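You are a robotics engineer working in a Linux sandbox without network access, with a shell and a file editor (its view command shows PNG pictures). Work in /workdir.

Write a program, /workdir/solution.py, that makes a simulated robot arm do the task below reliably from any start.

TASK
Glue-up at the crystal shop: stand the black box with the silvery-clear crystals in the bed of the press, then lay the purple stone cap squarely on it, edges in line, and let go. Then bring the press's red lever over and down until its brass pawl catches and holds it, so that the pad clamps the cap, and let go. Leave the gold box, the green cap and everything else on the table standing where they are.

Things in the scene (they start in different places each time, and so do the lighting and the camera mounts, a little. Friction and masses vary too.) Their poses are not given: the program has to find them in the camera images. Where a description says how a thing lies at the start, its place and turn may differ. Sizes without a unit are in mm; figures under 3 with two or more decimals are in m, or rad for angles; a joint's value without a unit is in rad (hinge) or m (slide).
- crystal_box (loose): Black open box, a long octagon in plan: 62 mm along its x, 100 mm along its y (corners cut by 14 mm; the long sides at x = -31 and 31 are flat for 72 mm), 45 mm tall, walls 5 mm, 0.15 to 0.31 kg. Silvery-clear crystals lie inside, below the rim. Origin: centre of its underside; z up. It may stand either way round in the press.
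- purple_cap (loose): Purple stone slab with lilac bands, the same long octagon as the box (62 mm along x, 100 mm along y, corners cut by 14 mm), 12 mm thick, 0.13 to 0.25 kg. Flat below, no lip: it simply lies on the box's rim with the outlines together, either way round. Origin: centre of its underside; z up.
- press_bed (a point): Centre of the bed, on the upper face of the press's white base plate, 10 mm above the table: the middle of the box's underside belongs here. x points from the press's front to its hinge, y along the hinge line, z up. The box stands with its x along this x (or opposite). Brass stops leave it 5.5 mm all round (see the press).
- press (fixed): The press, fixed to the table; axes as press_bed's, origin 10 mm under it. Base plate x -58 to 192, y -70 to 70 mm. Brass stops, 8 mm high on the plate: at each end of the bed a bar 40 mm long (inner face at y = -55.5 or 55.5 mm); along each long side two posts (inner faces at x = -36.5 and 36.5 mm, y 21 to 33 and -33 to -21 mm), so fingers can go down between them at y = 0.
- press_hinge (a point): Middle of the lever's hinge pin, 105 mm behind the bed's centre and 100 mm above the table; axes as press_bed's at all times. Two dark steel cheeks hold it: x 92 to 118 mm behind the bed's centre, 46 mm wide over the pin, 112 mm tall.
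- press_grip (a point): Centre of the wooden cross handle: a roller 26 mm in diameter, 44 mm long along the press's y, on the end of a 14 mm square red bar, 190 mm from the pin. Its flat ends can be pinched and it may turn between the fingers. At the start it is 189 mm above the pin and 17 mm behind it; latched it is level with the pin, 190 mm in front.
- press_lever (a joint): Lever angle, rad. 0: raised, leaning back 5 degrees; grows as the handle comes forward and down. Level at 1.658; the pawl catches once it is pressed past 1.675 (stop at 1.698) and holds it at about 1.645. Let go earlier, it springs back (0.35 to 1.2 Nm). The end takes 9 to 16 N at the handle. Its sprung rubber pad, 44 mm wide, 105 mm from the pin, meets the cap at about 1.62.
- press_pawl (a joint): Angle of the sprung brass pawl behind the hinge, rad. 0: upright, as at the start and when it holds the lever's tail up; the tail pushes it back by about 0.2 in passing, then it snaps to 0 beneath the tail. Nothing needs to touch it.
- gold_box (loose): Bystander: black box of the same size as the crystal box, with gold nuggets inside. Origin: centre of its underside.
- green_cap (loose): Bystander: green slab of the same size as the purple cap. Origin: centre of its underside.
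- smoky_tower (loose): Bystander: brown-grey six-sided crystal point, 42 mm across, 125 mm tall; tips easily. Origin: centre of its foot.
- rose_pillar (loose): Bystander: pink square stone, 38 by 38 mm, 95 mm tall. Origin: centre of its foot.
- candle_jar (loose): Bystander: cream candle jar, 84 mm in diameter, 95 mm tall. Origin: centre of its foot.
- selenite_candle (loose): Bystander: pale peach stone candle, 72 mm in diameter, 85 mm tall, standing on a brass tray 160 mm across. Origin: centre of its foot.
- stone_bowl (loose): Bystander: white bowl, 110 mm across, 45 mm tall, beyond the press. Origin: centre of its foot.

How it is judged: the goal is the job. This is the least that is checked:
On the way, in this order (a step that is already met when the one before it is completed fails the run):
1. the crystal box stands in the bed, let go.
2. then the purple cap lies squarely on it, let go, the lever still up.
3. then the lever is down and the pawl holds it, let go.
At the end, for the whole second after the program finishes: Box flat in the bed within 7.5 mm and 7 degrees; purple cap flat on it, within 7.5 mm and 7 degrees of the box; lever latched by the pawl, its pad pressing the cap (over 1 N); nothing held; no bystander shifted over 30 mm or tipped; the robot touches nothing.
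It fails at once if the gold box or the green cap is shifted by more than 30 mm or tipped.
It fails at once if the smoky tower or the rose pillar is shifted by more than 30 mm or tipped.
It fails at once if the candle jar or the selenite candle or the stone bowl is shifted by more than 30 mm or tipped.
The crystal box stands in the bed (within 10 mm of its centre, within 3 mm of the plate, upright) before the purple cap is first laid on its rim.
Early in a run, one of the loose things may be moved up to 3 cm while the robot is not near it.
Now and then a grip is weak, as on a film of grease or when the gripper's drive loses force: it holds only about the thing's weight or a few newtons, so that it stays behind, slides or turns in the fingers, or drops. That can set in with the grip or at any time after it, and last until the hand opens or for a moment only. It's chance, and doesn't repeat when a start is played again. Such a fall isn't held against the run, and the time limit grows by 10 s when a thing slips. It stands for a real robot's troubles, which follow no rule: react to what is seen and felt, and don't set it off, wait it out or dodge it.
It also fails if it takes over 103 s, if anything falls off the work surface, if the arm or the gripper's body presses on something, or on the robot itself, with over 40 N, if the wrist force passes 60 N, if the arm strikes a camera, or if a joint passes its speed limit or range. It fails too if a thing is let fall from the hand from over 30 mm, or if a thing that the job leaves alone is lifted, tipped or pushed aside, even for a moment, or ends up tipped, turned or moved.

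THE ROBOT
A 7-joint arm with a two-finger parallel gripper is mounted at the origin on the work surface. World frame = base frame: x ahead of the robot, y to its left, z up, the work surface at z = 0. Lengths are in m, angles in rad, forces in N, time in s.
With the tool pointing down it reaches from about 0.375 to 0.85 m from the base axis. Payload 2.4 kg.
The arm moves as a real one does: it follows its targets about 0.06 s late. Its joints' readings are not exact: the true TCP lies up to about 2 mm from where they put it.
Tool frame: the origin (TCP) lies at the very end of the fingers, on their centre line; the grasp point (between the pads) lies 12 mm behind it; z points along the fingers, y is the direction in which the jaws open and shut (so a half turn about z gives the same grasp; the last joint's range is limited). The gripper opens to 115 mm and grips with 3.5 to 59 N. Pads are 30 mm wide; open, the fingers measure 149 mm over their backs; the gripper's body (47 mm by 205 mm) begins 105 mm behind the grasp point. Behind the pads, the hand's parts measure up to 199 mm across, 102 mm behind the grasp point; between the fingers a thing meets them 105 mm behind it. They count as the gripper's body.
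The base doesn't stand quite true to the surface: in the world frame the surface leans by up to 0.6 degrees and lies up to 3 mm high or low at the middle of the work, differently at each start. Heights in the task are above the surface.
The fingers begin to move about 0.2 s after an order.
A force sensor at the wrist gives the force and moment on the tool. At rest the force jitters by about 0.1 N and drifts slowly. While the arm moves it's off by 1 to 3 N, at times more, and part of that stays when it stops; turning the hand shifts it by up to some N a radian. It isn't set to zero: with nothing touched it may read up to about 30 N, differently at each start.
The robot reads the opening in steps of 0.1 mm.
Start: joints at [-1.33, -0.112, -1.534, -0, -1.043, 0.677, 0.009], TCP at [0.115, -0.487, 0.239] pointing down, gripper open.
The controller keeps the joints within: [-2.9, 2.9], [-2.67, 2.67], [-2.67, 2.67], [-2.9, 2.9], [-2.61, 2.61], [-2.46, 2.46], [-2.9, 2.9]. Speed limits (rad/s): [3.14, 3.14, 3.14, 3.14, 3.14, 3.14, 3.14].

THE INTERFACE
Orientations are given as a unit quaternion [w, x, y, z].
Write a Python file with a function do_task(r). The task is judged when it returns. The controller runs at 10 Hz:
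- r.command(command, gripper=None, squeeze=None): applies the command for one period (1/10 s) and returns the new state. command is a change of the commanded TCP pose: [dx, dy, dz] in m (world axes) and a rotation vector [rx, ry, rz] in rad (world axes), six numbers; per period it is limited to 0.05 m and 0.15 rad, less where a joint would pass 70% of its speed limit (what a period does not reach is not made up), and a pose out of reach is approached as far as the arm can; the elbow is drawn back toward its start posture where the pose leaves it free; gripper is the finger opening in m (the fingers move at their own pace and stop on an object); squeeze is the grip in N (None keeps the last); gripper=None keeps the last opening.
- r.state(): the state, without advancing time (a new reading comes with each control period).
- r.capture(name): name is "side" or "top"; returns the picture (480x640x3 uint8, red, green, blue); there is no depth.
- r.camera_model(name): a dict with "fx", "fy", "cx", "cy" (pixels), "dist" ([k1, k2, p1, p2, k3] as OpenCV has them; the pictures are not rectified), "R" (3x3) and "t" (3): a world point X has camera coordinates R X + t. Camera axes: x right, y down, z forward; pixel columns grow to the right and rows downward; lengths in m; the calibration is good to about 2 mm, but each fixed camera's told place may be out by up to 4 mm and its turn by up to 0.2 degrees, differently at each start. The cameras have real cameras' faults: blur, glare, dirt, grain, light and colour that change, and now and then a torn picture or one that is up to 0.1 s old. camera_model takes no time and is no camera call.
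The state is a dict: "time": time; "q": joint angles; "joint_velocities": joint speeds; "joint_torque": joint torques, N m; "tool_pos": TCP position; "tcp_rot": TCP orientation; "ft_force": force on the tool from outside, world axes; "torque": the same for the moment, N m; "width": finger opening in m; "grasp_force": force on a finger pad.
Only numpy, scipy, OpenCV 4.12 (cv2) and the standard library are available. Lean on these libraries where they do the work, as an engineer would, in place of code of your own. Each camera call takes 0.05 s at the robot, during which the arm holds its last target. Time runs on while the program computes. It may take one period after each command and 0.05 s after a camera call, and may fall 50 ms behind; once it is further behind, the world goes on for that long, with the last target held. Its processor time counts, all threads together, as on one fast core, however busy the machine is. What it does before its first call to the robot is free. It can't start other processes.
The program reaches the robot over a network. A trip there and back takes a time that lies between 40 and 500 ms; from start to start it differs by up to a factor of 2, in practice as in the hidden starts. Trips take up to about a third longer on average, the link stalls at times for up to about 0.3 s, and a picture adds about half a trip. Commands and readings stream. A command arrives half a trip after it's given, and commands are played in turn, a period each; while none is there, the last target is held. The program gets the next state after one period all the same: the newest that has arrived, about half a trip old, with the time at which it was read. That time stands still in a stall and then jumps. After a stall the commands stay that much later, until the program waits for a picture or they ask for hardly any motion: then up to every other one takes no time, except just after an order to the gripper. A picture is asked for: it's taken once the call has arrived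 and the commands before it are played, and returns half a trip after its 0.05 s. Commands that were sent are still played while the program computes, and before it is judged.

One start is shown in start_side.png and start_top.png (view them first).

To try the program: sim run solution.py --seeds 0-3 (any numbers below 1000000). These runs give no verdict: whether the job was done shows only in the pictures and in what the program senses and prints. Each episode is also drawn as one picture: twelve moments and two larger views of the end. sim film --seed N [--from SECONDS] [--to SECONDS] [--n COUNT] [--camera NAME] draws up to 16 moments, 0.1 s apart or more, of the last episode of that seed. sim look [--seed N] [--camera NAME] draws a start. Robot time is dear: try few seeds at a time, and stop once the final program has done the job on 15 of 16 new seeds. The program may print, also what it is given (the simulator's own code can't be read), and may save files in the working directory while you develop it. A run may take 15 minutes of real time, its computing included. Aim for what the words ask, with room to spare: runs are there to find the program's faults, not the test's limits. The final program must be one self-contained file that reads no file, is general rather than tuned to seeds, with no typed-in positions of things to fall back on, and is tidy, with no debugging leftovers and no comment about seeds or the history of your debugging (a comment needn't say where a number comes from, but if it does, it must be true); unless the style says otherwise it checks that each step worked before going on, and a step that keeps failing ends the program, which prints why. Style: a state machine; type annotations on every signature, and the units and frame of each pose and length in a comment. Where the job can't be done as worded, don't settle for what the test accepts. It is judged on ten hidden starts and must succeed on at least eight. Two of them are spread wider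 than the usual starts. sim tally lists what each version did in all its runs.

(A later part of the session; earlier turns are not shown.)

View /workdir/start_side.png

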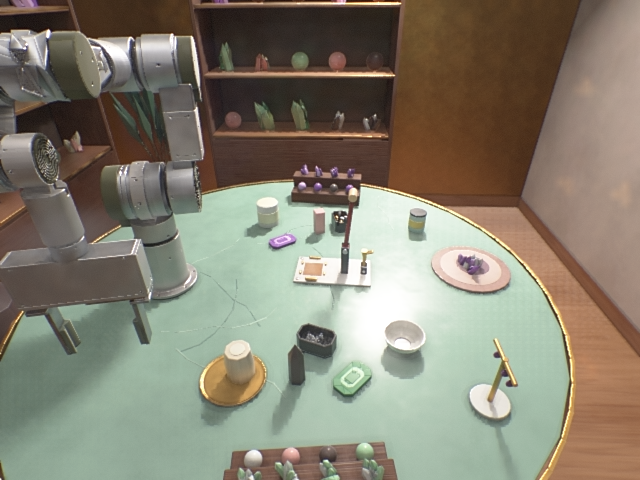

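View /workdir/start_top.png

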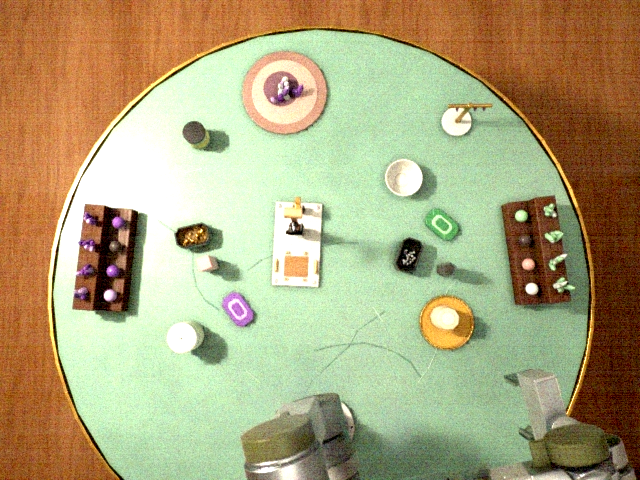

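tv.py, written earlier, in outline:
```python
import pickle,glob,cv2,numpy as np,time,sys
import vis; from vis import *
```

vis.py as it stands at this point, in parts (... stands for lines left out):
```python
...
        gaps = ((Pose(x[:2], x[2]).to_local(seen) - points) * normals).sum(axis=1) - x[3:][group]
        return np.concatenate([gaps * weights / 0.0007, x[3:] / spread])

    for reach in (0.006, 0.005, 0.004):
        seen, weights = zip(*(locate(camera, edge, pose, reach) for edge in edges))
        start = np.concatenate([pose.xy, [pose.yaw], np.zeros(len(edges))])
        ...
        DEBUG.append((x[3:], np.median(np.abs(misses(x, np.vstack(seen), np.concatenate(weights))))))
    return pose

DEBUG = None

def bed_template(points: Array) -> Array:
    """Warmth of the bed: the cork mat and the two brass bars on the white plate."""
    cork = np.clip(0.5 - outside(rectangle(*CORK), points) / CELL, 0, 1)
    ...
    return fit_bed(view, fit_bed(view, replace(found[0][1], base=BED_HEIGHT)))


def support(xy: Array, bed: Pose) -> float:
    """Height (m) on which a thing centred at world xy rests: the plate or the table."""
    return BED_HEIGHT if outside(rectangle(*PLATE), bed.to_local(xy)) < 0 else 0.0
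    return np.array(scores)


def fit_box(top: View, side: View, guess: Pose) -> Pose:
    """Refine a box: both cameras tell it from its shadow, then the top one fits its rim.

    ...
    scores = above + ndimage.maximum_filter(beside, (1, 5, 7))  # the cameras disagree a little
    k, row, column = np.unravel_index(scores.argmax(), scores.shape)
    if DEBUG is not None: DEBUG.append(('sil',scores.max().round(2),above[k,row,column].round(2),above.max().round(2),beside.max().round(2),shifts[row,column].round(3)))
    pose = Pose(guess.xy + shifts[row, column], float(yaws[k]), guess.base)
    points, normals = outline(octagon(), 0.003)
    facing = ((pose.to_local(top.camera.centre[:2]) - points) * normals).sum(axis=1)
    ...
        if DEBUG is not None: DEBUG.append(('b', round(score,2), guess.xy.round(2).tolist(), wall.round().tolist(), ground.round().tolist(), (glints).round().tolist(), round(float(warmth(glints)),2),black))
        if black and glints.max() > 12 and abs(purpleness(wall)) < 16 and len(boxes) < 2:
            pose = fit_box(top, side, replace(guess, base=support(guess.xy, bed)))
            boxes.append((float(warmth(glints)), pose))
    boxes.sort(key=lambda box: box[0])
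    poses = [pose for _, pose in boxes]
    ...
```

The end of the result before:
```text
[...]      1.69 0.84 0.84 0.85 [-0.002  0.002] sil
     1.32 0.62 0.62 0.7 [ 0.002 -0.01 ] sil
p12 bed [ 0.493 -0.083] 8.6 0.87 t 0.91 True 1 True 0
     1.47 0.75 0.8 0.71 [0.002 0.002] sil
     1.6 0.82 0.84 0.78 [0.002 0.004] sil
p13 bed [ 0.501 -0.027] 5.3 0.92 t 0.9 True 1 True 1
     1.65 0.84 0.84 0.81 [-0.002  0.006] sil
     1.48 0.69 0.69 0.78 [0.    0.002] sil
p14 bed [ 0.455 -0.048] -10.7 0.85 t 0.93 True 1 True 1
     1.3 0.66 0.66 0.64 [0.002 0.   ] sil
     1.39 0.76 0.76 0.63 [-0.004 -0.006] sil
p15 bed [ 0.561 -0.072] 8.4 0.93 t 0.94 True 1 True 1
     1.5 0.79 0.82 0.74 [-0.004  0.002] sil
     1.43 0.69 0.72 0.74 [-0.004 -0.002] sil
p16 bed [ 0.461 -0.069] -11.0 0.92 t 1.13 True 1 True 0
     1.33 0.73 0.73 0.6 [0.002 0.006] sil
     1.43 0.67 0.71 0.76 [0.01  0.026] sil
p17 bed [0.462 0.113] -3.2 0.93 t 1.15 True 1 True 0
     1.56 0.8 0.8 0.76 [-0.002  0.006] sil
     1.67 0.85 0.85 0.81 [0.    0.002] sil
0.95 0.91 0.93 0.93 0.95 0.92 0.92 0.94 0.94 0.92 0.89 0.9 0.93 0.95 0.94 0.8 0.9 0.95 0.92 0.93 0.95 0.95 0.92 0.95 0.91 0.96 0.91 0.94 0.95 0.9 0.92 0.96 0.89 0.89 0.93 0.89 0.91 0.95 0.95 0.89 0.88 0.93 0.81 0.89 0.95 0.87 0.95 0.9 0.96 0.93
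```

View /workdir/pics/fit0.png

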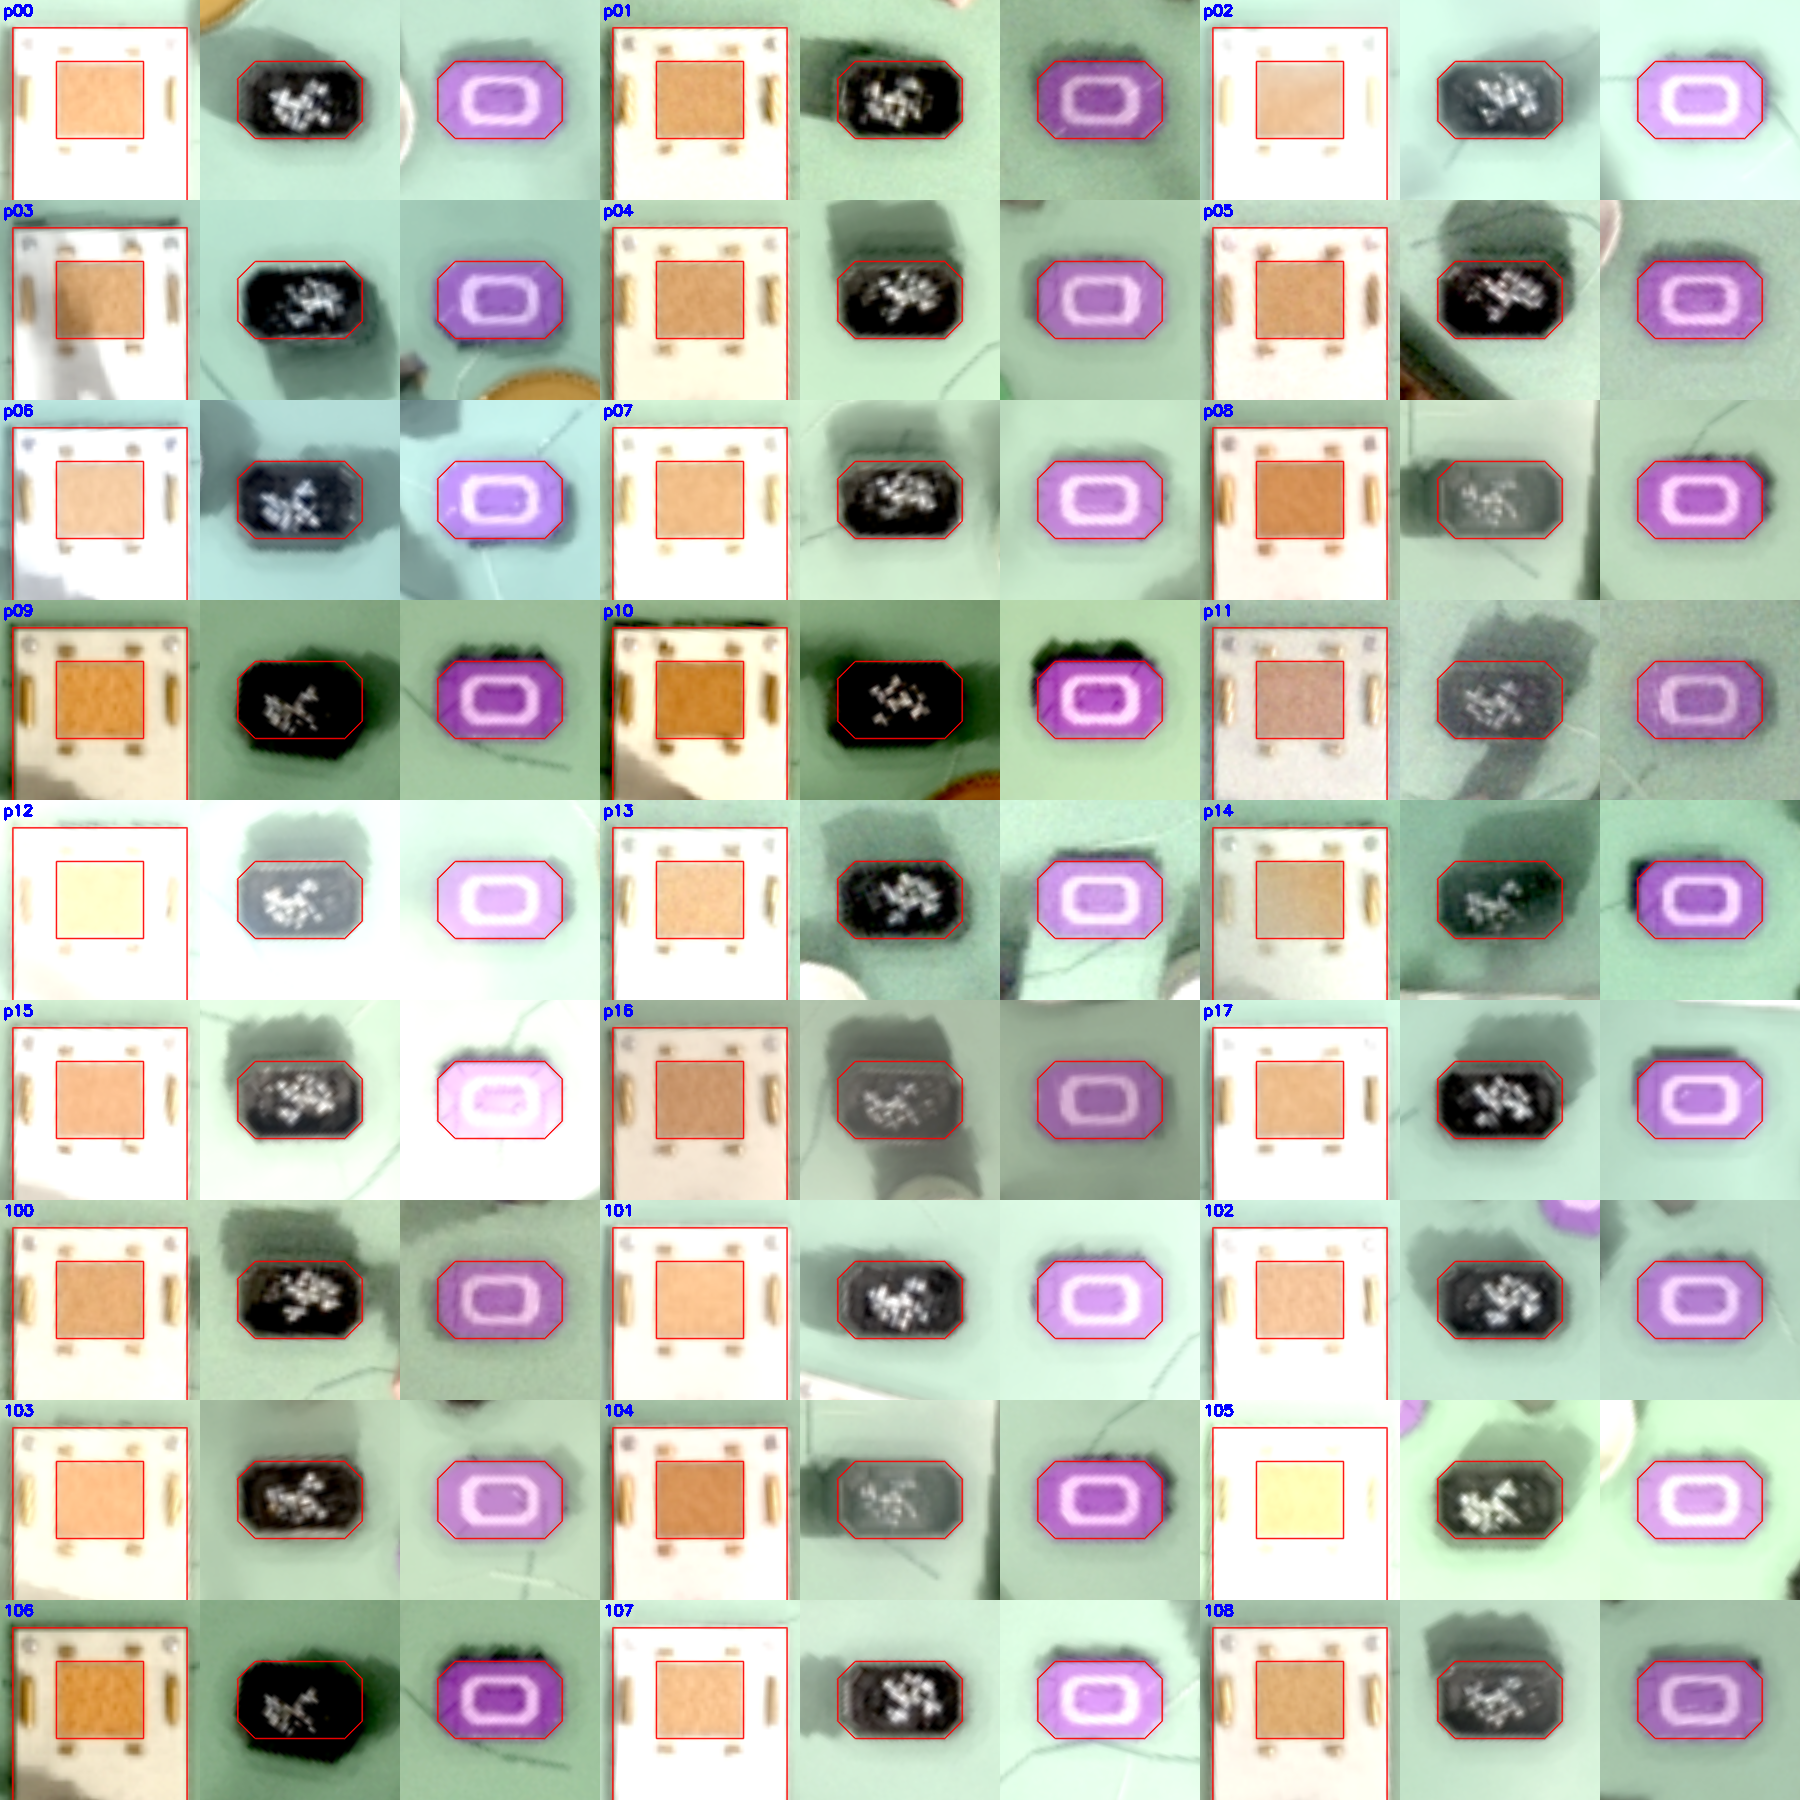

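```bash
cd /workdir; python - <<'E'
import pickle,numpy as np
from scipy.optimize import least_squares
from scipy.spatial.transform import Rotation as Ro
L=pickle.load(open('d2/a.pkl','rb'))['L']
q=np.array([l['q'] for l in L]);P=np.array([l['tool_pos'] for l in L])
def fk(x,q):
    R=Ro.from_rotvec(np.outer(q[:,0],[0,0,1]));p=np.tile([0,0,x[0]],(len(q),1))+R.apply([x[6],x[7],0])
    for i,ax,l in((1,[0,1,0],x[1]),(2,[0,-1,0],x[2]),(3,[0,0,1],0),(4,[0,-1,0],x[3]),(5,[0,1,0],x[4])):
        R=R*Ro.from_rotvec(np.outer(q[:,i],ax));p=p+R.apply([0,0,l])
        if i==2:p=p+R.apply([x[5],0,0])
    return p
r=least_squares(lambda x:(fk(x,q)-P).ravel(),np.ones(8)*.1);print(r.x.round(4),np.abs(r.fun).max())
for l in L[:8]:print(l['time'],(l['tool_pos']-l['cp']).round(4))
E
cat > rest.py <<'E'


def lever_angle(view: View, bed: Pose) -> float:
    """The lever angle (rad) at which the side picture shows a thin red bar."""
    redness = (view.image[..., 0] - view.image[..., 1]) / (view.image.sum(axis=-1) + 30)
    along, across = np.meshgrid(np.linspace(0.04, 0.17, 20), np.arange(-12, 13) * 0.002)
    angles = np.linspace(0, LEVER_STOP, 35)
    scores = []
    for angle in angles:
        ahead, up = np.moveaxis(np.stack([along, across], axis=-1) @ turn(LEVER_LEVEL - angle).T, -1, 0)
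        xy = bed.to_world(np.stack([HINGE_X - ahead, 0 * ahead], axis=-1))
        strip = view.camera.sample(redness, lift(xy, HINGE_HEIGHT + up))
        scores.append(np.median(strip[10:15].mean(axis=0) - np.maximum(strip[2], strip[-3])))
    return float(angles[np.argmax(scores)])


# ---------------------------------------------------------------- obstacles
def disc(radius: float) -> Array:
    """A round kernel on the map; radius in m."""
    return cv2.getStructuringElement(cv2.MORPH_ELLIPSE, (2 * round(radius / CELL) + 1,) * 2)


def fill(points: Array) -> Array:
    """Map mask of the convex hull of world points (m)."""
    cells = (points - MAP_XY[0, 0])[:, ::-1] / CELL
    hull = cv2.convexHull(np.rint(cells * 16).astype(np.int32))
    return cv2.fillConvexPoly(np.zeros(MAP_XY.shape[:2], np.uint8), hull, 1, shift=4)


@dataclass(frozen=True)
class Prism:
    """An upright solid standing on the table."""

    corners: Array  # world xy, m
    top: float  # height above the table, m


def strangers(view: View, height: float, known: list[Prism]) -> tuple[Array, Array, Array]:
    """Map masks, true at a height (m), of what is neither table, shadow nor known:
    all of it, the part dark enough to be the tower, and where glare hides everything."""
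    plan = cv2.GaussianBlur(view.plan(height), None, 1.0)
    red, green = plan[..., 0], plan[..., 1]
    coarse = cv2.medianBlur(plan[::4, ::4].astype(np.uint8), 21).astype(np.float32)
    table = cv2.resize(coarse, plan.shape[1::-1])
    tint = (green - red) / (green + 25)
    table_tint = np.maximum((table[..., 1] - table[..., 0]) / (table[..., 1] + 25), 0)
    bleached = (green > 250) & (red <= green + 2) & (table[..., 1] > 235)
    strange = (((tint < 0.4 * table_tint - 0.005) & ~bleached)
               | ((green < 0.75 * table[..., 1]) & (tint < 0.75 * table_tint + 0.03))
               | (green < 0.25 * table[..., 1])).astype(np.uint8)
    for prism in known:
        seen = [view.camera.slide(prism.corners, z, height) for z in (0.0, prism.top)]
        strange[cv2.dilate(fill(np.vstack(seen)), disc(0.009)) > 0] = 0
    strange = cv2.morphologyEx(strange, cv2.MORPH_OPEN, disc(0.006))
    dark = cv2.morphologyEx(strange & (red < 0.85 * table[..., 0]), cv2.MORPH_OPEN, disc(0.009))
    return strange, dark, bleached.astype(np.uint8)


class Obstacles:
    """What stands on the table, as signed distance maps (m) by height (m)."""

    def __init__(self, prisms: list[Prism], masks: dict[float, Array]) -> None:
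        masks = dict(masks)
        for prism in prisms:
            masks[prism.top] = masks.get(prism.top, 0) | fill(prism.corners)
        self.distances = {
            top: CELL * (cv2.distanceTransform(1 - mask, cv2.DIST_L2, 5)
                         - cv2.distanceTransform(mask, cv2.DIST_L2, 5))
            for top, mask in masks.items() if mask.any()}

    def clearance(self, points: Array, above: float = 0.0) -> Array:
        """The least room (m) of point sets (..., n, 3) from what rises over `above` (m)."""
        cells = np.rint((points[..., :2] - MAP_XY[0, 0]) / CELL).astype(int)
        rows, columns = np.moveaxis(np.clip(cells, 0, np.array(MAP_XY.shape[:2]) - 1), -1, 0)
        return np.min([np.maximum(distance[rows, columns], points[..., 2] - top).min(axis=-1)
                       for top, distance in self.distances.items() if top > above + 0.001], axis=0)


def press_prisms(bed: Pose) -> list[Prism]:
    """The press with its lever raised."""
    parts = [(PLATE, BED_HEIGHT), (UPRIGHT, LEVER_TOP)]
    for sign in (-1, 1):
        parts.append(((-0.02, 0.02, sign * BAR_FACE, sign * 0.063), STOP_HEIGHT))
        parts.append(((sign * POST_FACE, sign * 0.044, -0.033, 0.033), STOP_HEIGHT))
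    return [Prism(bed.to_world(rectangle(*extent)), top) for extent, top in parts]


@dataclass(frozen=True)
class Kind:
    """One of the two things to be moved; lengths in m."""

    name: str
    height: float
    grip_height: float  # of the fingertips above its underside
    sag: float  # how far it may hang lower than planned after sliding in the fingers


BOX = Kind("crystal box", BOX_HEIGHT, 0.020, 0.020)
CAP = Kind("purple cap", CAP_HEIGHT, 0.0015, 0.010)


@dataclass
class Scene:
    """What one look at the table shows."""

    poses: dict[Kind, Pose]  # of those that were seen
    rough: bool  # the cap was seen by the side camera only
    prisms: list[Prism]  # the press and the recognised bystanders
    masks: dict[float, Array]  # everything else, by height (m)

    def obstacles(self, without: Kind | None = None) -> Obstacles:
        """All that is in the way, leaving out the thing being handled."""
        things = [Prism(pose.to_world(octagon()), pose.base + kind.height)
                  for kind, pose in self.poses.items() if kind != without]
        return Obstacles(self.prisms + things, self.masks)


def read_scene(top: View, side: View, bed: Pose, seated_box: Pose | None) -> Scene:
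    """Find the things. A box known to be in the bed may be hidden under the cap."""
    cap, rough = find_cap(top, bed, seated_box), False
    if cap is None:
        cap, rough = find_cap(side, bed, seated_box), True
    if cap is not None and cap.base > BOX_HEIGHT:
        box, other_boxes = seated_box, find_boxes(top, side, bed)[1]
    else:
        box, other_boxes = find_boxes(top, side, bed)
    green = find_green_cap(top) or find_green_cap(side)
    prisms = press_prisms(bed) + [Prism(pose.to_world(octagon()), BOX_HEIGHT) for pose in other_boxes]
    if green is not None:
        prisms.append(Prism(green.to_world(octagon(WIDTH + 0.008, LENGTH + 0.008)), CAP_HEIGHT))
    poses = {kind: pose for kind, pose in ((BOX, box), (CAP, cap)) if pose is not None}
    known = prisms + [Prism(pose.to_world(octagon()), pose.base + kind.height)
                      for kind, pose in poses.items()]
    strange, dark, bleached = strangers(top, CANDLE_HEIGHT / 2, known)
    hidden = strangers(side, 0.0, known)[0] & bleached
    masks = {CANDLE_HEIGHT: strange | hidden, TOWER_HEIGHT: cv2.dilate(dark, disc(0.003))}
    return Scene(poses, rough, prisms, masks)


# ----------------------------------------------------------------- planning
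# A hand pose is an array [x, y, z, heading, tilt]: the TCP's world xy and height above
# the table (m), the world heading of the jaw axis, and the lean about that axis (rad).
OPEN, FINGER, PAD = 0.115, 0.017, 0.030  # full opening, finger thickness, pad width, m
WRIST_LENGTH = 0.34  # from the TCP back to the wrist's pitch axis, m
NEAREST = 0.37  # least distance of the wrist from the base axis, m
TRAVEL_HEIGHT = 0.16  # of the empty hand's TCP, m
GRASP_ROOM, ROUTE_ROOM = 0.007, 0.012  # wanted clearances, m


def hand_pose(xy: Array, z: float, heading: float, tilt: float = 0.0) -> Array:
    """A hand pose from world xy (m), height (m), heading and tilt (rad)."""
    return np.array([*xy, z, heading, tilt])


def at_height(hand: Array, z: float) -> Array:
    """The same hand pose at another height (m)."""
    return hand_pose(hand[:2], z, *hand[3:])


def attitude(hands: Array) -> Rotation:
    """Orientation of the tool frame in the world for hand poses (..., 5)."""
    angles = np.stack([hands[..., 3] - np.pi / 2, np.pi + hands[..., 4]], axis=-1)
    return Rotation.from_euler("ZY", angles)


def carried_along(hands: Array, points: Array) -> Array:
    """World positions (n, m, 3) of tool-frame points (m, 3) at hand poses (n, 5); m."""
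    return points @ attitude(hands).as_matrix().transpose(0, 2, 1) + hands[:, None, :3]


def hand_points(opening: float) -> Array:
    """Tool-frame points (m) that outline the fingers, the body and the wrist."""
    grids = [([-PAD / 2, 0, PAD / 2], np.outer([-1, 1], opening / 2 + np.array([0, FINGER])), [0, -0.06]),
             ([-0.0235, 0.0235], np.linspace(-0.1025, 0.1025, 11), [-0.114, -0.2])]
    points = [np.stack(np.meshgrid(x, np.ravel(y), z), axis=-1).reshape(-1, 3) for x, y, z in grids]
    ring = np.array([turn(angle)[0] for angle in np.arange(12) * np.pi / 6])
    return np.vstack(points + [lift(0.04 * ring, -0.2), lift(0.09 * ring, 0.05 - WRIST_LENGTH)])


def thing_points(pose: Pose, hand: Array) -> Array:
    """Tool-frame points (m) round the underside of a thing gripped at this hand pose."""
    rim = np.vstack([octagon(), outline(octagon(), 0.02)[0]])
    return attitude(hand).inv().apply(lift(pose.to_world(rim), pose.base) - hand[:3])


def neutral_heading(xy: Array) -> float:
    """The heading (rad) at world xy (m) with the last joint in the middle of its range."""
    return float(np.arctan2(xy[1], xy[0]) + np.pi / 2)


def easy_heading(xy: Array, heading: float) -> float:
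    """Of the headings (rad) that give the same grasp at xy (m), the one nearest neutral."""
    return neutral_heading(xy) + wrap_half(heading - neutral_heading(xy))


def within_reach(hands: Array) -> Array:
    """Whether a lean keeps the wrist far enough from the base, for hand poses (n, 5)."""
    wrist = carried_along(hands, np.array([[0, 0, -WRIST_LENGTH]]))[:, 0, :2]
    return (hands[:, 4] == 0) | (np.linalg.norm(wrist, axis=1) > NEAREST)


@dataclass(frozen=True)
class Grasp:
    """How a thing is taken."""

    hand: Array  # hand pose
    width: float  # of the thing between the pads, m
    opening: float  # of the jaws round it, m
    room: float  # clearance of the open hand, m


def end_grasp(kind: Kind, pose: Pose, obstacles: Obstacles) -> Grasp:
    """The upright grasp by the two ends, the only one whose hand clears the raised lever."""
    hand = hand_pose(pose.xy, pose.base + kind.grip_height, easy_heading(pose.xy, pose.yaw + np.pi / 2))
    room = obstacles.clearance(carried_along(hand[None], hand_points(OPEN)), pose.base)[0]
    return Grasp(hand, LENGTH, OPEN, float(room))


def side_grasp(kind: Kind, pose: Pose, obstacles: Obstacles, rough: bool) -> Grasp:
    """The roomiest grasp by the long sides, leaning or off centre only where that helps."""
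    opening = WIDTH + (0.034 if rough else 0.018)
    offsets, tilts = np.reshape(np.meshgrid([0, -0.012, 0.012], np.radians([0, -10, 10, -20, 20])), (2, -1))
    hands = np.array([
        hand_pose(pose.to_world([0, offset]), pose.base + kind.grip_height + PAD / 2 * abs(np.sin(tilt)),
                  easy_heading(pose.xy, pose.yaw), tilt) for offset, tilt in zip(offsets, tilts)])
    rooms = obstacles.clearance(carried_along(hands, hand_points(opening)), pose.base)
    merit = np.minimum(rooms, ROUTE_ROOM) - 0.2 * np.abs(offsets) - 0.012 * np.abs(tilts)
    best = np.argmax(np.where(within_reach(hands), merit, -np.inf))
    return Grasp(hands[best], WIDTH, opening, float(rooms[best]))


def free_spot(pose: Pose, grasp: Grasp, obstacles: Obstacles, bed: Pose) -> tuple[Array, Pose]:
    """Where to set a thing down so that its ends can be gripped: hand pose and its own."""
    radius, bearing, twist = np.reshape(np.meshgrid(
        np.arange(0.38, 0.72, 0.025), np.arange(-0.7, 0.71, 0.07), np.radians(np.arange(-90, 90, 30))), (3, -1))
    hands = np.stack(np.broadcast_arrays(
        radius * np.cos(bearing), radius * np.sin(bearing), grasp.hand[2] - pose.base,
        bearing + np.pi / 2 + twist, grasp.hand[4]), axis=-1)
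    hands = hands[within_reach(hands)]
    regrasp = end_grasp(CAP, pose, obstacles).hand
    regrasp[2] = grasp.hand[2]
    second_hand = attitude(grasp.hand).inv().apply(
        carried_along(regrasp[None], hand_points(OPEN))[0] - grasp.hand[:3])
    points = np.vstack([hand_points(grasp.opening), thing_points(pose, grasp.hand), second_hand])
    rooms = obstacles.clearance(carried_along(hands, points))
    detour = sum(np.linalg.norm(hands[:, :2] - end, axis=1) for end in (pose.xy, bed.xy))
    turning = np.abs(hands[:, 3] - grasp.hand[3]) + np.abs(wrap_half(hands[:, 3] - bed.yaw))
    best = np.argmax(50 * np.minimum(rooms, 0.025) - detour - 0.1 * turning)
    if rooms[best] < GRASP_ROOM:
        raise StepFailed("there is no free place to change the grip")
    hand = hands[best]
    spin = hand[3] - grasp.hand[3]
    return hand, Pose(hand[:2] + turn(spin) @ (pose.xy - grasp.hand[:2]), pose.yaw + spin)


def sweep(start: Array, goal: Array, z: float, bulge: float, haste: float) -> Array:
    """Hand poses round the base at height z (m), bulging outward by `bulge` (m).

    The hand turns early if `haste` is positive and late if it is negative.
    """
    share = np.linspace(0, 1, 41)
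    radii, bearings = zip(*((np.hypot(*end[:2]), np.arctan2(end[1], end[0])) for end in (start, goal)))
    radius = np.interp(share, [0, 1], radii) + bulge * np.sin(np.pi * share)
    radius = np.maximum(radius, min(NEAREST - 0.01, *radii))
    bearing = np.interp(share, [0, 1], bearings)
    turned = share + haste * share * (1 - share)
    return np.column_stack([radius * np.cos(bearing), radius * np.sin(bearing), np.full(len(share), z),
                            start[3:] + np.outer(turned, goal[3:] - start[3:])])


def route(start: Array, goal: Array, points: Array, heights: Iterable[float], obstacles: Obstacles) -> Array:
    """The lowest, straightest sweep between two hand poses that keeps `points` clear."""
    tried = []
    for z in heights:
        for bulge in (0, -0.03, 0.03, -0.06, 0.06, -0.1, 0.1, -0.15):
            for haste in (0, 1, -1):
                path = sweep(start, goal, z, bulge, haste)
                room = obstacles.clearance(carried_along(path, points)).min()
                if room >= ROUTE_ROOM:
                    return path
                tried.append((room, path))
    room, path = max(tried, key=lambda entry: entry[0])
    if room < 0:
        raise StepFailed("there is no clear way for the hand")
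    return path


# ------------------------------------------------------------------- motion
PERIOD = 0.1  # s
FREE_SPEED, CARRY_SPEED, TOUCH_SPEED = 0.42, 0.28, 0.014  # m/s
ACCELERATION, TURN_RATE = 1.5, 1.35  # m/s^2, rad/s
TOUCH_LEAD = 0.003  # a touch's target stays this near the last reading (m), bounding the force
TOUCH_FORCE, BUMP_FORCE = 5.0, 25.0  # N
DOWN = np.array([0.0, 0.0, -1.0])


class Arm:
    """The robot, moved by hand poses."""

    def __init__(self, robot: Any) -> None:
        self.robot = robot
        self.state = robot.state()
        self.floor = 0.0  # world z of the table, m
        self.target = np.zeros(5)  # the commanded hand pose
        self.opening = OPEN  # the commanded opening, m
        self.holding = False

    @property
    def position(self) -> Array:
        """The measured TCP: world xy and height above the table, m."""
        return self.state["tool_pos"] + self.floor * DOWN

    @property
    def force(self) -> Array:
        """The wrist sensor's reading (N, world axes), offset included."""
        return np.asarray(self.state["ft_force"])

    def measured(self) -> Array:
        """The measured hand pose."""
        axes = Rotation.from_quat(np.roll(self.state["tcp_rot"], -1)).as_matrix()
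        neutral = neutral_heading(self.position)
        heading = neutral + np.angle(complex(*axes[:2, 1]) * np.exp(-1j * neutral))
        return np.array([*self.position, heading, np.arcsin(axes[2, 0])])

    def step(self, hand: Array, opening: float | None = None, squeeze: float | None = None) -> None:
        """Command a hand pose, and perhaps an opening (m) and a grip (N), for one period."""
        spin = (attitude(hand) * attitude(self.target).inv()).as_rotvec()
        self.state = self.robot.command(np.concatenate([hand[:3] - self.target[:3], spin]), opening, squeeze)
        self.target = hand.copy()
        self.opening = self.opening if opening is None else opening
        if self.holding and self.state["width"] < self.opening + 0.003:
            self.holding = False
            raise StepFailed("the grip was lost")

    def settle(self) -> None:
        """Wait until the arm rests, and bring the record of its target in line with it."""
        for count in range(20):
            before = self.state
            self.step(self.target)
            moved = np.linalg.norm(self.state["tool_pos"] - before["tool_pos"])
            error = self.measured() - self.target
            arrived = np.linalg.norm(error[:3]) < 0.002 and abs(error[3]) < 0.01
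            if (self.state["time"] > before["time"] and moved < 0.0004
                    and np.abs(self.state["joint_velocities"]).max() < 0.03 and (arrived or count > 6)):
                break
        self.target = self.target + error * (0.3 if arrived else 1.0)

    def follow(self, path: Array, speed: float = FREE_SPEED) -> None:
        """Run smoothly along evenly spaced hand poses, stopping at a bump."""
        changes = np.diff(path, axis=0) * (len(path) - 1)
        length = np.linalg.norm(changes[:, :3], axis=1).mean()
        twist = np.diff(path[:, 3] - np.arctan2(path[:, 1], path[:, 0])) * (len(path) - 1)
        angle = max(np.linalg.norm(changes[:, 3:], axis=1).max(), 0.7 * np.abs(twist).max())
        cruise = max(np.linalg.norm(changes[:, :3], axis=1).max() / speed, angle / TURN_RATE)
        ramp = max(np.sqrt(length / ACCELERATION), 0.25 * np.sqrt(angle))
        ramp = min(ramp ** 2 / max(cruise, 1e-6), ramp)
        count = max(int(np.ceil((max(cruise, ramp) + 1.5 * ramp) / PERIOD)), 1)
        middles = (np.arange(count) + 0.5) * PERIOD
        pace = np.minimum(np.minimum(middles, middles[::-1]) / (1.5 * ramp + 1e-6), 1)
        pace = np.sin(pace * np.pi / 2) ** 2
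        rest = self.force
        for share in np.cumsum(pace) / pace.sum():
            self.step(np.array([np.interp(share, np.linspace(0, 1, len(path)), column) for column in path.T]))
            if np.linalg.norm(self.force - rest) > BUMP_FORCE and np.linalg.norm(self.force - self.zero) > BUMP_FORCE:
                raise StepFailed("the hand bumped into something")

    def move(self, goal: Array, speed: float = FREE_SPEED) -> None:
        """Go straight to a hand pose."""
        if np.abs(goal - self.target).max() > 1e-4:
            self.follow(np.array([self.target, goal]), speed)

    def shift(self, offset: Array) -> None:
        """Go straight by an offset (m, world axes)."""
        self.move(self.target + np.append(offset, [0, 0]))

    def travel(self, path: Array, speed: float = FREE_SPEED) -> None:
        """Go up or down to a level path, then along it."""
        self.move(path[0], speed)
        self.follow(path, speed)

    def touch(self, direction: Array, distance: float, force: float = TOUCH_FORCE,
              rest: Array | None = None) -> Array | None:
        """Creep along a world unit vector, at most `distance` (m), until resisted by `force` (N).

        Returns the TCP's position at the contact, or None. `rest` is the wrist
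        reading that counts as no force; by default the one at the start.
        """
        start = self.target
        rest = self.force if rest is None else rest
        sent = 0.0
        for _ in range(int(3 * distance / (TOUCH_SPEED * PERIOD)) + 10):
            gone = (self.position - start[:3]) @ direction
            if (rest - self.force) @ direction > force:
                contact = self.position
                self.step(start + np.append(direction * gone, [0, 0]))
                return contact
            if gone > distance - 0.001:
                return None
            sent = max(sent, min(sent + TOUCH_SPEED * PERIOD, gone + TOUCH_LEAD, distance + 0.001))
            self.step(start + np.append(direction * sent, [0, 0]))
        return None

    def set_jaws(self, opening: float, squeeze: float | None = None) -> None:
        """Order an opening (m) and a grip (N), and wait until the fingers have stopped."""
        self.step(self.target, opening, squeeze)
        for count in range(25):
            before = self.state
            self.step(self.target)
            still = (self.state["time"] > before["time"]
                     and abs(self.state["width"] - before["width"]) < 0.0004)
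            blocked = self.state["grasp_force"] > 1 and self.state["width"] > opening
            if abs(self.state["width"] - opening) < 0.002 or (still and (blocked or count > 8)):
                return

    def release(self, opening: float) -> None:
        """Open the jaws to `opening` (m) on purpose."""
        self.holding = False
        self.set_jaws(opening)


# ------------------------------------------------------------ state machine
GRIP, FEELER_GRIP, LEVER_GRIP = 22.0, 6.0, 32.0  # N
PRESS_FORCE = 23.0  # at the handle: more than the lever takes, so it has met its stop, N
YIELD = 2e-5  # how far the hand gives way to the lever each period, m/N
PARK_RADIUS, PARK_BEARING = 0.39, 1.1  # where the arm is out of the picture: m, rad
TIME_LIMIT = 103.0  # s
ATTEMPTS = 4


class State(Enum):
    """The steps of the job."""

    FIND_PRESS = auto()
    FEEL_BED = auto()
    INSPECT = auto()
    CHANGE_GRIP = auto()
    PLACE = auto()
    PULL_LEVER = auto()
    DONE = auto()


class Job:
    """Each state is a method that returns the next state or raises StepFailed."""

    bed: Pose
    scene: Scene

    def __init__(self, robot: Any) -> None:
        self.robot = robot
        self.arm = Arm(robot)
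        self.cameras = {name: Camera(robot.camera_model(name)) for name in ("top", "side")}
        self.kind = BOX  # the thing being worked on
        self.seated_box: Pose | None = None
        self.first_views: tuple[View, ...] = ()
        self.failures = {state: 0 for state in State}
        self.placings = {BOX: 0, CAP: 0}

    def run(self) -> None:
        """Step through the states, retrying failed ones, until done or out of attempts."""
        steps = {State.FIND_PRESS: (self.find_press, State.FIND_PRESS),
                 State.FEEL_BED: (self.feel_bed, State.FEEL_BED),
                 State.INSPECT: (self.inspect, State.INSPECT),
                 State.CHANGE_GRIP: (self.change_grip, State.INSPECT),
                 State.PLACE: (self.place, State.INSPECT),
                 State.PULL_LEVER: (self.pull_lever, State.PULL_LEVER)}
        state = State.FIND_PRESS
        while state is not State.DONE:
            action, retry = steps[state]
            try:
                self.log(state.name)
                state = action()
            except StepFailed as reason:
                self.log(f"{state.name} failed: {reason}")
                self.failures[state] += 1
                if state is not State.FIND_PRESS:
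                    self.back_off()
                if self.failures[state] >= ATTEMPTS:
                    self.log(f"giving up: {state.name} keeps failing ({reason})")
                    return
                state = retry
        self.log("done: the cap is clamped on the box")

    def log(self, text: str) -> None:
        """Print a line with the time."""
        print(f"{self.arm.state['time']:5.1f} s  {text}")

    def back_off(self) -> None:
        """After a failure: put down what is held, open the hand and rise."""
        arm = self.arm
        try:
            arm.target = arm.measured()
            arm.settle()
            if arm.holding:
                arm.touch(DOWN, arm.target[2], rest=arm.zero)
        except StepFailed as reason:
            self.log(f"while backing off: {reason}")
        arm.release(min(max(arm.opening, arm.state["width"]) + 0.03, OPEN))
        arm.move(at_height(arm.target, max(arm.target[2], TRAVEL_HEIGHT)))

    def view(self, name: str, count: int = 1) -> View:
        """The median of some pictures, which drops grain and torn frames."""
        pictures = np.array([self.robot.capture(name) for _ in range(count)])
        return View(self.cameras[name], np.sort(pictures, axis=0)[count // 2].astype(np.float32))

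    def go_over(self, goal: Array, opening: float) -> None:
        """Bring the empty hand over a hand pose, setting its opening (m) on the way."""
        arm = self.arm
        heights = [z for z in (TRAVEL_HEIGHT, LEVER_TOP + 0.03) if z >= goal[2]]
        path = route(arm.target, goal, hand_points(OPEN), heights, self.scene.obstacles())
        arm.move(path[0])
        arm.step(arm.target, opening)
        arm.follow(path)

    def find_press(self) -> State:
        """Find the press from the start pose, and see on which side the box lies."""
        top, side = self.first_views = self.view("top", 3), self.view("side")
        self.bed = find_bed(top)
        box, _ = find_boxes(top, side, self.bed)
        self.scene = Scene({BOX: box} if box else {}, False, press_prisms(self.bed), {})
        self.arm.step(self.arm.target)
        self.arm.target = self.arm.measured()
        self.arm.zero = self.arm.force
        return State.FEEL_BED

    def feel_bed(self) -> State:
        """Touch the plate, a bar and a post with shut fingers, and align the cameras to that."""
        arm, bed = self.arm, self.bed
        gap = 0.013 + 0.003 * self.failures[State.FEEL_BED]
        corner = np.array([PAD / 2 - POST_FACE, FINGER - BAR_FACE])  # TCP when on both stops
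        start = hand_pose(bed.to_world(corner + gap), BED_HEIGHT + 0.009, bed.yaw + np.pi / 2)
        to_bar, to_post = (np.append(turn(bed.yaw) @ axis, 0) for axis in ([0, -1], [-1, 0]))
        self.go_over(start, 0.0)
        arm.move(start)
        arm.settle()
        contacts = []
        for direction, distance, back in ((DOWN, 0.02, 0.003), (to_bar, 2 * gap, 0.011), (to_post, 2 * gap, 0.005)):
            contacts.append(arm.touch(direction, distance))
            if contacts[-1] is None:
                raise StepFailed("the bed is not where the camera shows it")
            arm.shift(-back * direction)
            arm.settle()
        plate, bar, post = contacts
        felt = np.array([bed.to_local(post[:2])[0], bed.to_local(bar[:2])[1]]) - corner
        rise = plate[2] - BED_HEIGHT
        self.bed = replace(bed, xy=bed.to_world(felt))
        arm.floor += rise
        arm.target[2] -= rise
        for view in self.first_views:
            view.camera.shift[2] = arm.floor
            view.camera.shift[:2] += bed_offset(view, self.bed)
        self.log(f"bed felt {np.round(felt * 1e3, 1)} mm from where it was seen, table at {rise * 1e3:.1f} mm")
        return State.INSPECT

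    def goal(self) -> Pose:
        """Where the current thing belongs."""
        if self.kind is BOX:
            return self.bed
        return replace(self.seated_box, base=BED_HEIGHT + BOX_HEIGHT)

    def in_place(self) -> bool:
        """Whether the current thing is seen where it belongs. A second try is judged more mildly."""
        pose, goal = self.scene.poses.get(self.kind), self.goal()
        if pose is None:
            raise StepFailed(f"the {self.kind.name} is not seen")
        offset, angle = goal.to_local(pose.xy), np.degrees(wrap_half(pose.yaw - goal.yaw))
        if np.linalg.norm(offset) < 0.03:
            self.log(f"{self.kind.name} is off by {np.round(offset * 1e3, 1)} mm, {angle:.1f} degrees")
        fussy = self.placings[self.kind] < 2 and self.arm.state["time"] < self.deadline()
        most, most_angle = (0.003, 3.0) if fussy else (0.005, 5.0)
        return np.linalg.norm(offset) < most and abs(angle) < most_angle

    def deadline(self) -> float:
        """The last time (s) at which a small error of the current thing is worth mending."""
        return TIME_LIMIT - (62.0 if self.kind is BOX else 38.0)

    def inspect(self) -> State:
        """Look at the table with the arm out of the way, and choose the next step."""
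        arm = self.arm
        upcoming = self.scene.poses.get(CAP if self.placings[BOX] else BOX)
        left = (upcoming.xy[1] if upcoming else arm.target[1]) > 0
        xy = turn(PARK_BEARING if left else -PARK_BEARING) @ [PARK_RADIUS, 0]
        self.go_over(hand_pose(xy, TRAVEL_HEIGHT, neutral_heading(xy)), OPEN)
        self.scene = read_scene(self.view("top", 3), self.view("side"), self.bed, self.seated_box)
        self.kind = BOX
        if not self.in_place():
            self.seated_box = None
        else:
            self.kind, self.seated_box = CAP, self.scene.poses[BOX]
            if self.in_place():
                return State.PULL_LEVER
        if self.placings[self.kind] >= ATTEMPTS:
            raise StepFailed(f"the {self.kind.name} will not stay in its place")
        grasp = end_grasp(self.kind, self.scene.poses[self.kind], self.scene.obstacles(self.kind))
        self.log(f"{self.kind.name}: {grasp.room * 1e3:.0f} mm of room for a grip by its ends")
        if grasp.room < GRASP_ROOM or (self.kind is CAP and self.scene.rough):
            return State.CHANGE_GRIP
        return State.PLACE

    def change_grip(self) -> State:
        """Take a thing whose ends are hemmed in by its sides and set it down in the open."""
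        pose, obstacles = self.scene.poses[self.kind], self.scene.obstacles(self.kind)
        rough = self.kind is CAP and self.scene.rough
        grasp = side_grasp(self.kind, pose, obstacles, rough)
        if grasp.room < -ROUTE_ROOM:
            raise StepFailed(f"there is no room to grip the {self.kind.name}")
        hand, spot = free_spot(pose, grasp, obstacles, self.bed)
        self.go_over(grasp.hand, grasp.opening)
        self.transfer(grasp, hand, 0.0, obstacles)
        self.scene.poses[self.kind] = spot
        if rough:
            return State.INSPECT
        regrasp = end_grasp(self.kind, spot, obstacles).hand
        self.arm.travel(sweep(self.arm.target, regrasp, self.kind.height + 0.035, 0, 0)
                        if False else route(self.arm.target, regrasp, hand_points(OPEN),
                                            (self.kind.height + 0.02, TRAVEL_HEIGHT), self.scene.obstacles()))
        return State.PLACE

    def place(self) -> State:
        """Take the thing by its ends and put it where it belongs in the press."""
        obstacles, goal = self.scene.obstacles(self.kind), self.goal()
        grasp = end_grasp(self.kind, self.scene.poses[self.kind], obstacles)
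        if np.linalg.norm(self.arm.target[:2] - grasp.hand[:2]) > 0.002:
            self.go_over(grasp.hand, OPEN)
        self.placings[self.kind] += 1
        self.transfer(grasp, end_grasp(self.kind, goal, obstacles).hand, goal.base, obstacles)
        return State.INSPECT

    def pick(self, grasp: Grasp, pose: Pose) -> None:
        """Lower the open hand round the thing, feeling the way past its top, and grip it."""
        arm, top = self.arm, pose.base + self.kind.height
        corner = grasp.hand[2] - pose.base - self.kind.grip_height  # a leaning finger's low corner
        arm.step(arm.target, grasp.opening)
        arm.move(at_height(grasp.hand, top + corner + 0.007))
        arm.settle()
        arm.zero = arm.force
        feel_ground = self.kind is CAP and pose.base < BOX_HEIGHT
        contact = arm.touch(DOWN, self.kind.height + 0.014 if feel_ground else 0.013)
        if contact is None and feel_ground:
            raise StepFailed("the fingers found no table")
        if contact is not None and (not feel_ground or contact[2] - corner > top - 0.006):
            raise StepFailed(f"a finger landed on the {self.kind.name}")
        arm.move(at_height(arm.target, contact[2] + self.kind.grip_height if feel_ground else grasp.hand[2]))
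        self.grip(grasp.width, GRIP)

    def grip(self, width: float, squeeze: float) -> None:
        """Close with `squeeze` (N) on something `width` (m) wide, and check that it is there."""
        arm = self.arm
        arm.set_jaws(width - 0.015, squeeze)
        if abs(arm.state["width"] - width) > 0.003:
            raise StepFailed(f"the jaws closed to {arm.state['width'] * 1e3:.1f} mm, not {width * 1e3:.0f}")
        arm.holding = True

    def transfer(self, grasp: Grasp, goal: Array, base: float, obstacles: Obstacles) -> None:
        """Pick the thing, carry it low to a hand pose and set it on a surface at height `base` (m)."""
        arm, pose = self.arm, self.scene.poses[self.kind]
        hang = grasp.hand[2] - pose.base
        points = np.vstack([hand_points(grasp.width), thing_points(pose, grasp.hand)])
        lowest = max(pose.base, base) + 0.015
        heights = [hang + z for z in (0.033, 0.07, 0.115, 0.145) if z >= lowest - 0.001]
        path = route(grasp.hand, goal, points, heights, obstacles)
        self.pick(grasp, pose)
        arm.travel(path, CARRY_SPEED)
        arm.move(at_height(goal, base + hang + self.kind.sag), CARRY_SPEED)
        arm.settle()
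        contact = arm.touch(DOWN, base + self.kind.sag + 0.012, rest=arm.zero - 2 * -DOWN)
        if contact is None:
            raise StepFailed(f"the {self.kind.name} met no support")
        self.log(f"{self.kind.name} set down {(contact[2] - hang - base) * 1e3:.1f} mm above the expected height")
        arm.release(grasp.opening)

    def pull_lever(self) -> State:
        """Pinch the roller's ends, swing it down against its stop, let go and look."""
        arm, bed = self.arm, self.bed
        if self.failures[State.PULL_LEVER] and self.latched():
            return State.DONE
        back, across = (np.append(turn(bed.yaw) @ axis, 0) for axis in ([1, 0], [0, 1]))
        lowest_radius = np.linalg.norm(bed.to_world([HINGE_X - LEVER_LENGTH, 0]))
        tilt = float(np.clip((NEAREST + 0.01 - lowest_radius) / WRIST_LENGTH, 0, 0.3))
        hinge = hand_pose(bed.to_world([HINGE_X, 0]), HINGE_HEIGHT, bed.yaw + np.pi / 2, tilt)
        hinge[:3] += attitude(hinge).apply([0, 0, 0.017])  # the roller lies this deep between the pads

        def spoke(angle: float) -> Array:
            return -back * np.cos(LEVER_LEVEL - angle) - DOWN * np.sin(LEVER_LEVEL - angle)

        def at_angle(angle: float) -> Array:
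            return hinge + np.append(LEVER_LENGTH * spoke(angle), [0, 0])

        self.go_over(at_angle(0), ROLLER_LENGTH + 0.03)
        arm.move(at_angle(0))
        arm.settle()
        arm.zero = arm.force
        arm.set_jaws(ROLLER_LENGTH - 0.015, FEELER_GRIP)
        excess = arm.state["width"] - ROLLER_LENGTH  # one pad meets the roller first
        hinge[:3] += across * np.sign((arm.force - arm.zero) @ across) * max(excess, 0) / 2
        arm.move(at_angle(0))
        arm.settle()
        self.grip(ROLLER_LENGTH, LEVER_GRIP)

        near = LEVER_PAD - 0.04
        for angle in near * np.sin(np.linspace(0, np.pi / 2, 42)) ** 2:
            before = arm.state["time"]
            arm.step(at_angle(angle))
            if arm.state["time"] > before:
                radial = arm.position - hinge[:3]
                radial /= np.linalg.norm(radial)
                load = arm.force - arm.zero
                hinge[:3] += YIELD * (radial * (load @ radial) + across * (load @ across))
        chord = spoke(LEVER_STOP) - spoke(near)
        arm.touch(chord / np.linalg.norm(chord), LEVER_LENGTH * np.linalg.norm(chord) + 0.01,
                  PRESS_FORCE, arm.zero)
        arm.shift(-0.006 * DOWN)
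        arm.release(ROLLER_LENGTH + 0.03)
        arm.move(at_height(arm.target, TRAVEL_HEIGHT + 0.04))
        if not self.latched():
            raise StepFailed("the pawl did not hold the lever")
        return State.DONE

    def latched(self) -> bool:
        """Whether the lever, let go, is seen to stay down."""
        angle = lever_angle(self.view("side", 3), self.bed)
        self.log(f"lever seen at {angle:.2f} rad")
        return angle > LEVER_PAD - 0.1


def do_task(r: Any) -> None:
    """Stand the crystal box in the press, cap it and latch the lever."""
    Job(r).run()
E
python - <<'E'
s=open('/workdir/vis.py').read()
s=s.replace('''def support(''','''def bed_offset(view: View, bed: Pose) -> Array:
    """Where a picture shows the bed, less where it truly is (m); zero if it is not made out."""
    try:
        offset = find_bed(view).xy - bed.xy
    except StepFailed:
        return np.zeros(2)
    return offset if np.linalg.norm(offset) < 0.025 else np.zeros(2)


def support(''')
s=s.replace("side: View, guess: Pose) -> Pose:","side: View, guess: Pose) -> Pose | None:")
s=s.replace("    pose = Pose(guess.xy + shifts[row, column]","    if scores.max() < 0.9:\n        return None\n    pose = Pose(guess.xy + shifts[row, column]")
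s=s.replace("            boxes.append((float(warmth(glints)), pose))","            if pose is not None:\n                boxes.append((float(warmth(glints)), pose))")
s=s.replace("(0.006, 0.005, 0.004)","(0.007, 0.006, 0.005, 0.004)")
import re
s=re.sub(r'\n *if DEBUG is not None:\n.*','',s); s=re.sub(r'\n *if DEBUG is not None:.*','',s); s=s.replace("\nDEBUG = None\n","\n")
open('/workdir/solution.py','w').write(s+open('/workdir/rest.py').read())
E
cat > tm.py <<'E'
from tv import sets
from solution import *
import time
tiles=[]
for n,m,im,sm,sim_ in sets():
    top=View(Camera(m),im); side=View(Camera(sm or m),sim_ if sm else im)
    bed=find_bed(top); side.camera.shift[:2]=bed_offset(side,bed)
    t=time.process_time(); sc=read_scene(top,side,bed,None); t=time.process_time()-t
    g=top.plan(.05);g=(255*np.clip(g/np.percentile(g,97),0,1)**.7).astype(np.uint8)[:,:,::-1].copy()
    for h,c in((CANDLE_HEIGHT,(255,0,0)),(TOWER_HEIGHT,(0,0,255))):
        cv2.drawContours(g,cv2.findContours(sc.masks[h],cv2.RETR_LIST,cv2.CHAIN_APPROX_NONE)[0],-1,c,1)
    px=lambda p:np.rint((p[...,:2]-MAP_XY[0,0])[...,::-1]/CELL).astype(np.int32)
    for p in sc.prisms[6:]: cv2.polylines(g,[px(p.corners)],True,(0,255,255))
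    line=f'{n} t={t:.2f} '
    for k in (BOX,CAP):
        if k not in sc.poses: line+=' MISSING';continue
        t=time.process_time()
        ob=sc.obstacles(k);p=sc.poses[k];gr=end_grasp(k,p,ob);line+=f'| {k.name} end {gr.room*1e3:.0f}'
        goal=end_grasp(k,bed,ob).hand;hs=(.033,.07,.115,.145)[k is CAP:]
        if gr.room<GRASP_ROOM:
            gr=side_grasp(k,p,ob,False);goal,sp=free_spot(p,gr,ob,bed);line+=f' SIDE {gr.room*1e3:.0f} tilt {gr.hand[4]:.2f} off {np.linalg.norm(gr.hand[:2]-p.xy):.3f}'
            cv2.polylines(g,[px(sp.to_world(octagon()))],True,(255,255,255));hs=(.033,.07,.115,.145)
        path=route(gr.hand,goal,np.vstack([hand_points(gr.width),thing_points(p,gr.hand)]),[gr.hand[2]+z for z in hs],ob)
        line+=f' z {path[0,2]-gr.hand[2]:.3f} ({time.process_time()-t:.2f}s)'
        cv2.polylines(g,[px(path)],False,(255,0,255))
        for q in px(carried_along(gr.hand[None],hand_points(gr.opening)[:68])[0]): cv2.circle(g,tuple(map(int,q)),0,(0,0,0),-1)
    print(line); g=g[::-1,::-1].copy()[40:];cv2.putText(g,n,(3,15),0,.5,(255,255,255),2);tiles.append(g)
while len(tiles)%28: tiles.append(tiles[0]*0)
for k in range(len(tiles)//28): cv2.imwrite(f'pics/map{k}.png',np.vstack([np.hstack(tiles[i:i+4]) for i in range(28*k,28*k+28,4)]))
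E
export OPENBLAS_NUM_THREADS=1 OPENCV_FOR_THREADS_NUM=1; python tm.py
```

View /workdir/pics/map0.png

```text
[ 0.3202  0.3154  0.4508  0.1547  0.3538 -0.0134 -0.0057 -0.0042] 0.004837422816814069
0.4417 [-0.0053  0.0054 -0.0097]
0.5417 [-0.015   0.0013 -0.0091]
0.65 [-0.0234 -0.002  -0.009 ]
0.7417 [-0.0298 -0.0068 -0.0058]
0.8417 [-0.0334 -0.0095 -0.0039]
0.9417 [-0.0356 -0.0108 -0.0034]
1.0417 [-0.0364 -0.0101 -0.0037]
1.1333 [-0.0368 -0.0104 -0.0017]
p00 t=0.98 | crystal box end 34 z 0.115 (0.10s)| purple cap end -16 SIDE 38 tilt 0.00 off 0.000 z 0.115 (0.54s)
p01 t=1.40 | crystal box end 49 z 0.033 (0.03s)| purple cap end 46 z 0.070 (0.03s)
p02 t=1.35 | crystal box end 53 z 0.033 (0.02s)| purple cap end 15 z 0.070 (0.02s)
p03 t=1.45 | crystal box end 94 z 0.033 (0.02s)| purple cap end 21 z 0.070 (0.03s)
p04 t=1.22 | crystal box end 9 z 0.033 (0.02s)| purple cap end 39 z 0.070 (0.02s)
p05 t=1.02 | crystal box end 9 z 0.033 (0.02s)| purple cap end 3 SIDE 37 tilt 0.00 off 0.000 z 0.033 (0.10s)
p06 t=0.91 | crystal box end 3 SIDE 50 tilt 0.00 off 0.000 z 0.033 (0.09s)| purple cap end -7 SIDE 29 tilt 0.00 off 0.000 z 0.033 (0.12s)
p07 t=0.87 | crystal box end 9 z 0.033 (0.01s)| purple cap end 8 z 0.070 (0.02s)
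p08 t=1.17 | crystal box end 9 z 0.033 (0.01s)| purple cap end 76 z 0.070 (0.01s)
p09 t=0.89 | crystal box end 42 z 0.033 (0.01s)| purple cap end 42 z 0.070 (0.01s)
p10 t=1.49 | crystal box end 35 z 0.033 (0.02s)| purple cap end 91 z 0.070 (0.16s)
p11 t=1.07 | crystal box end 16 z 0.145 (0.16s)| purple cap end 16 z 0.070 (0.02s)
p12 t=1.54 | crystal box end 55 z 0.033 (0.02s)| purple cap end 3 SIDE 12 tilt 0.00 off 0.000 z 0.115 (0.14s)
p13 t=0.77 | crystal box end 29 z 0.033 (0.03s)| purple cap end 6 SIDE 24 tilt 0.00 off 0.000 z 0.033 (0.12s)
p14 t=0.85 | crystal box end 29 z 0.115 (0.06s)| purple cap end 8 z 0.070 (0.01s)
p15 t=0.84 | crystal box end 9 z 0.033 (0.01s)| purple cap end 42 z 0.070 (0.02s)
Traceback (most recent call last):
  File "/workdir/tm.py", line 23, in <module>
    path=route(gr.hand,goal,np.vstack([hand_points(gr.width),thing_points(p,gr.hand)]),[gr.hand[2]+z for z in hs],ob)
  File "/workdir/solution.py", line 704, in route
    raise StepFailed("there is no clear way for the hand")
solution.StepFailed: there is no clear way for the hand
```

```text
The path /workdir/pics/map0.png does not exist. Please provide a valid path.
```

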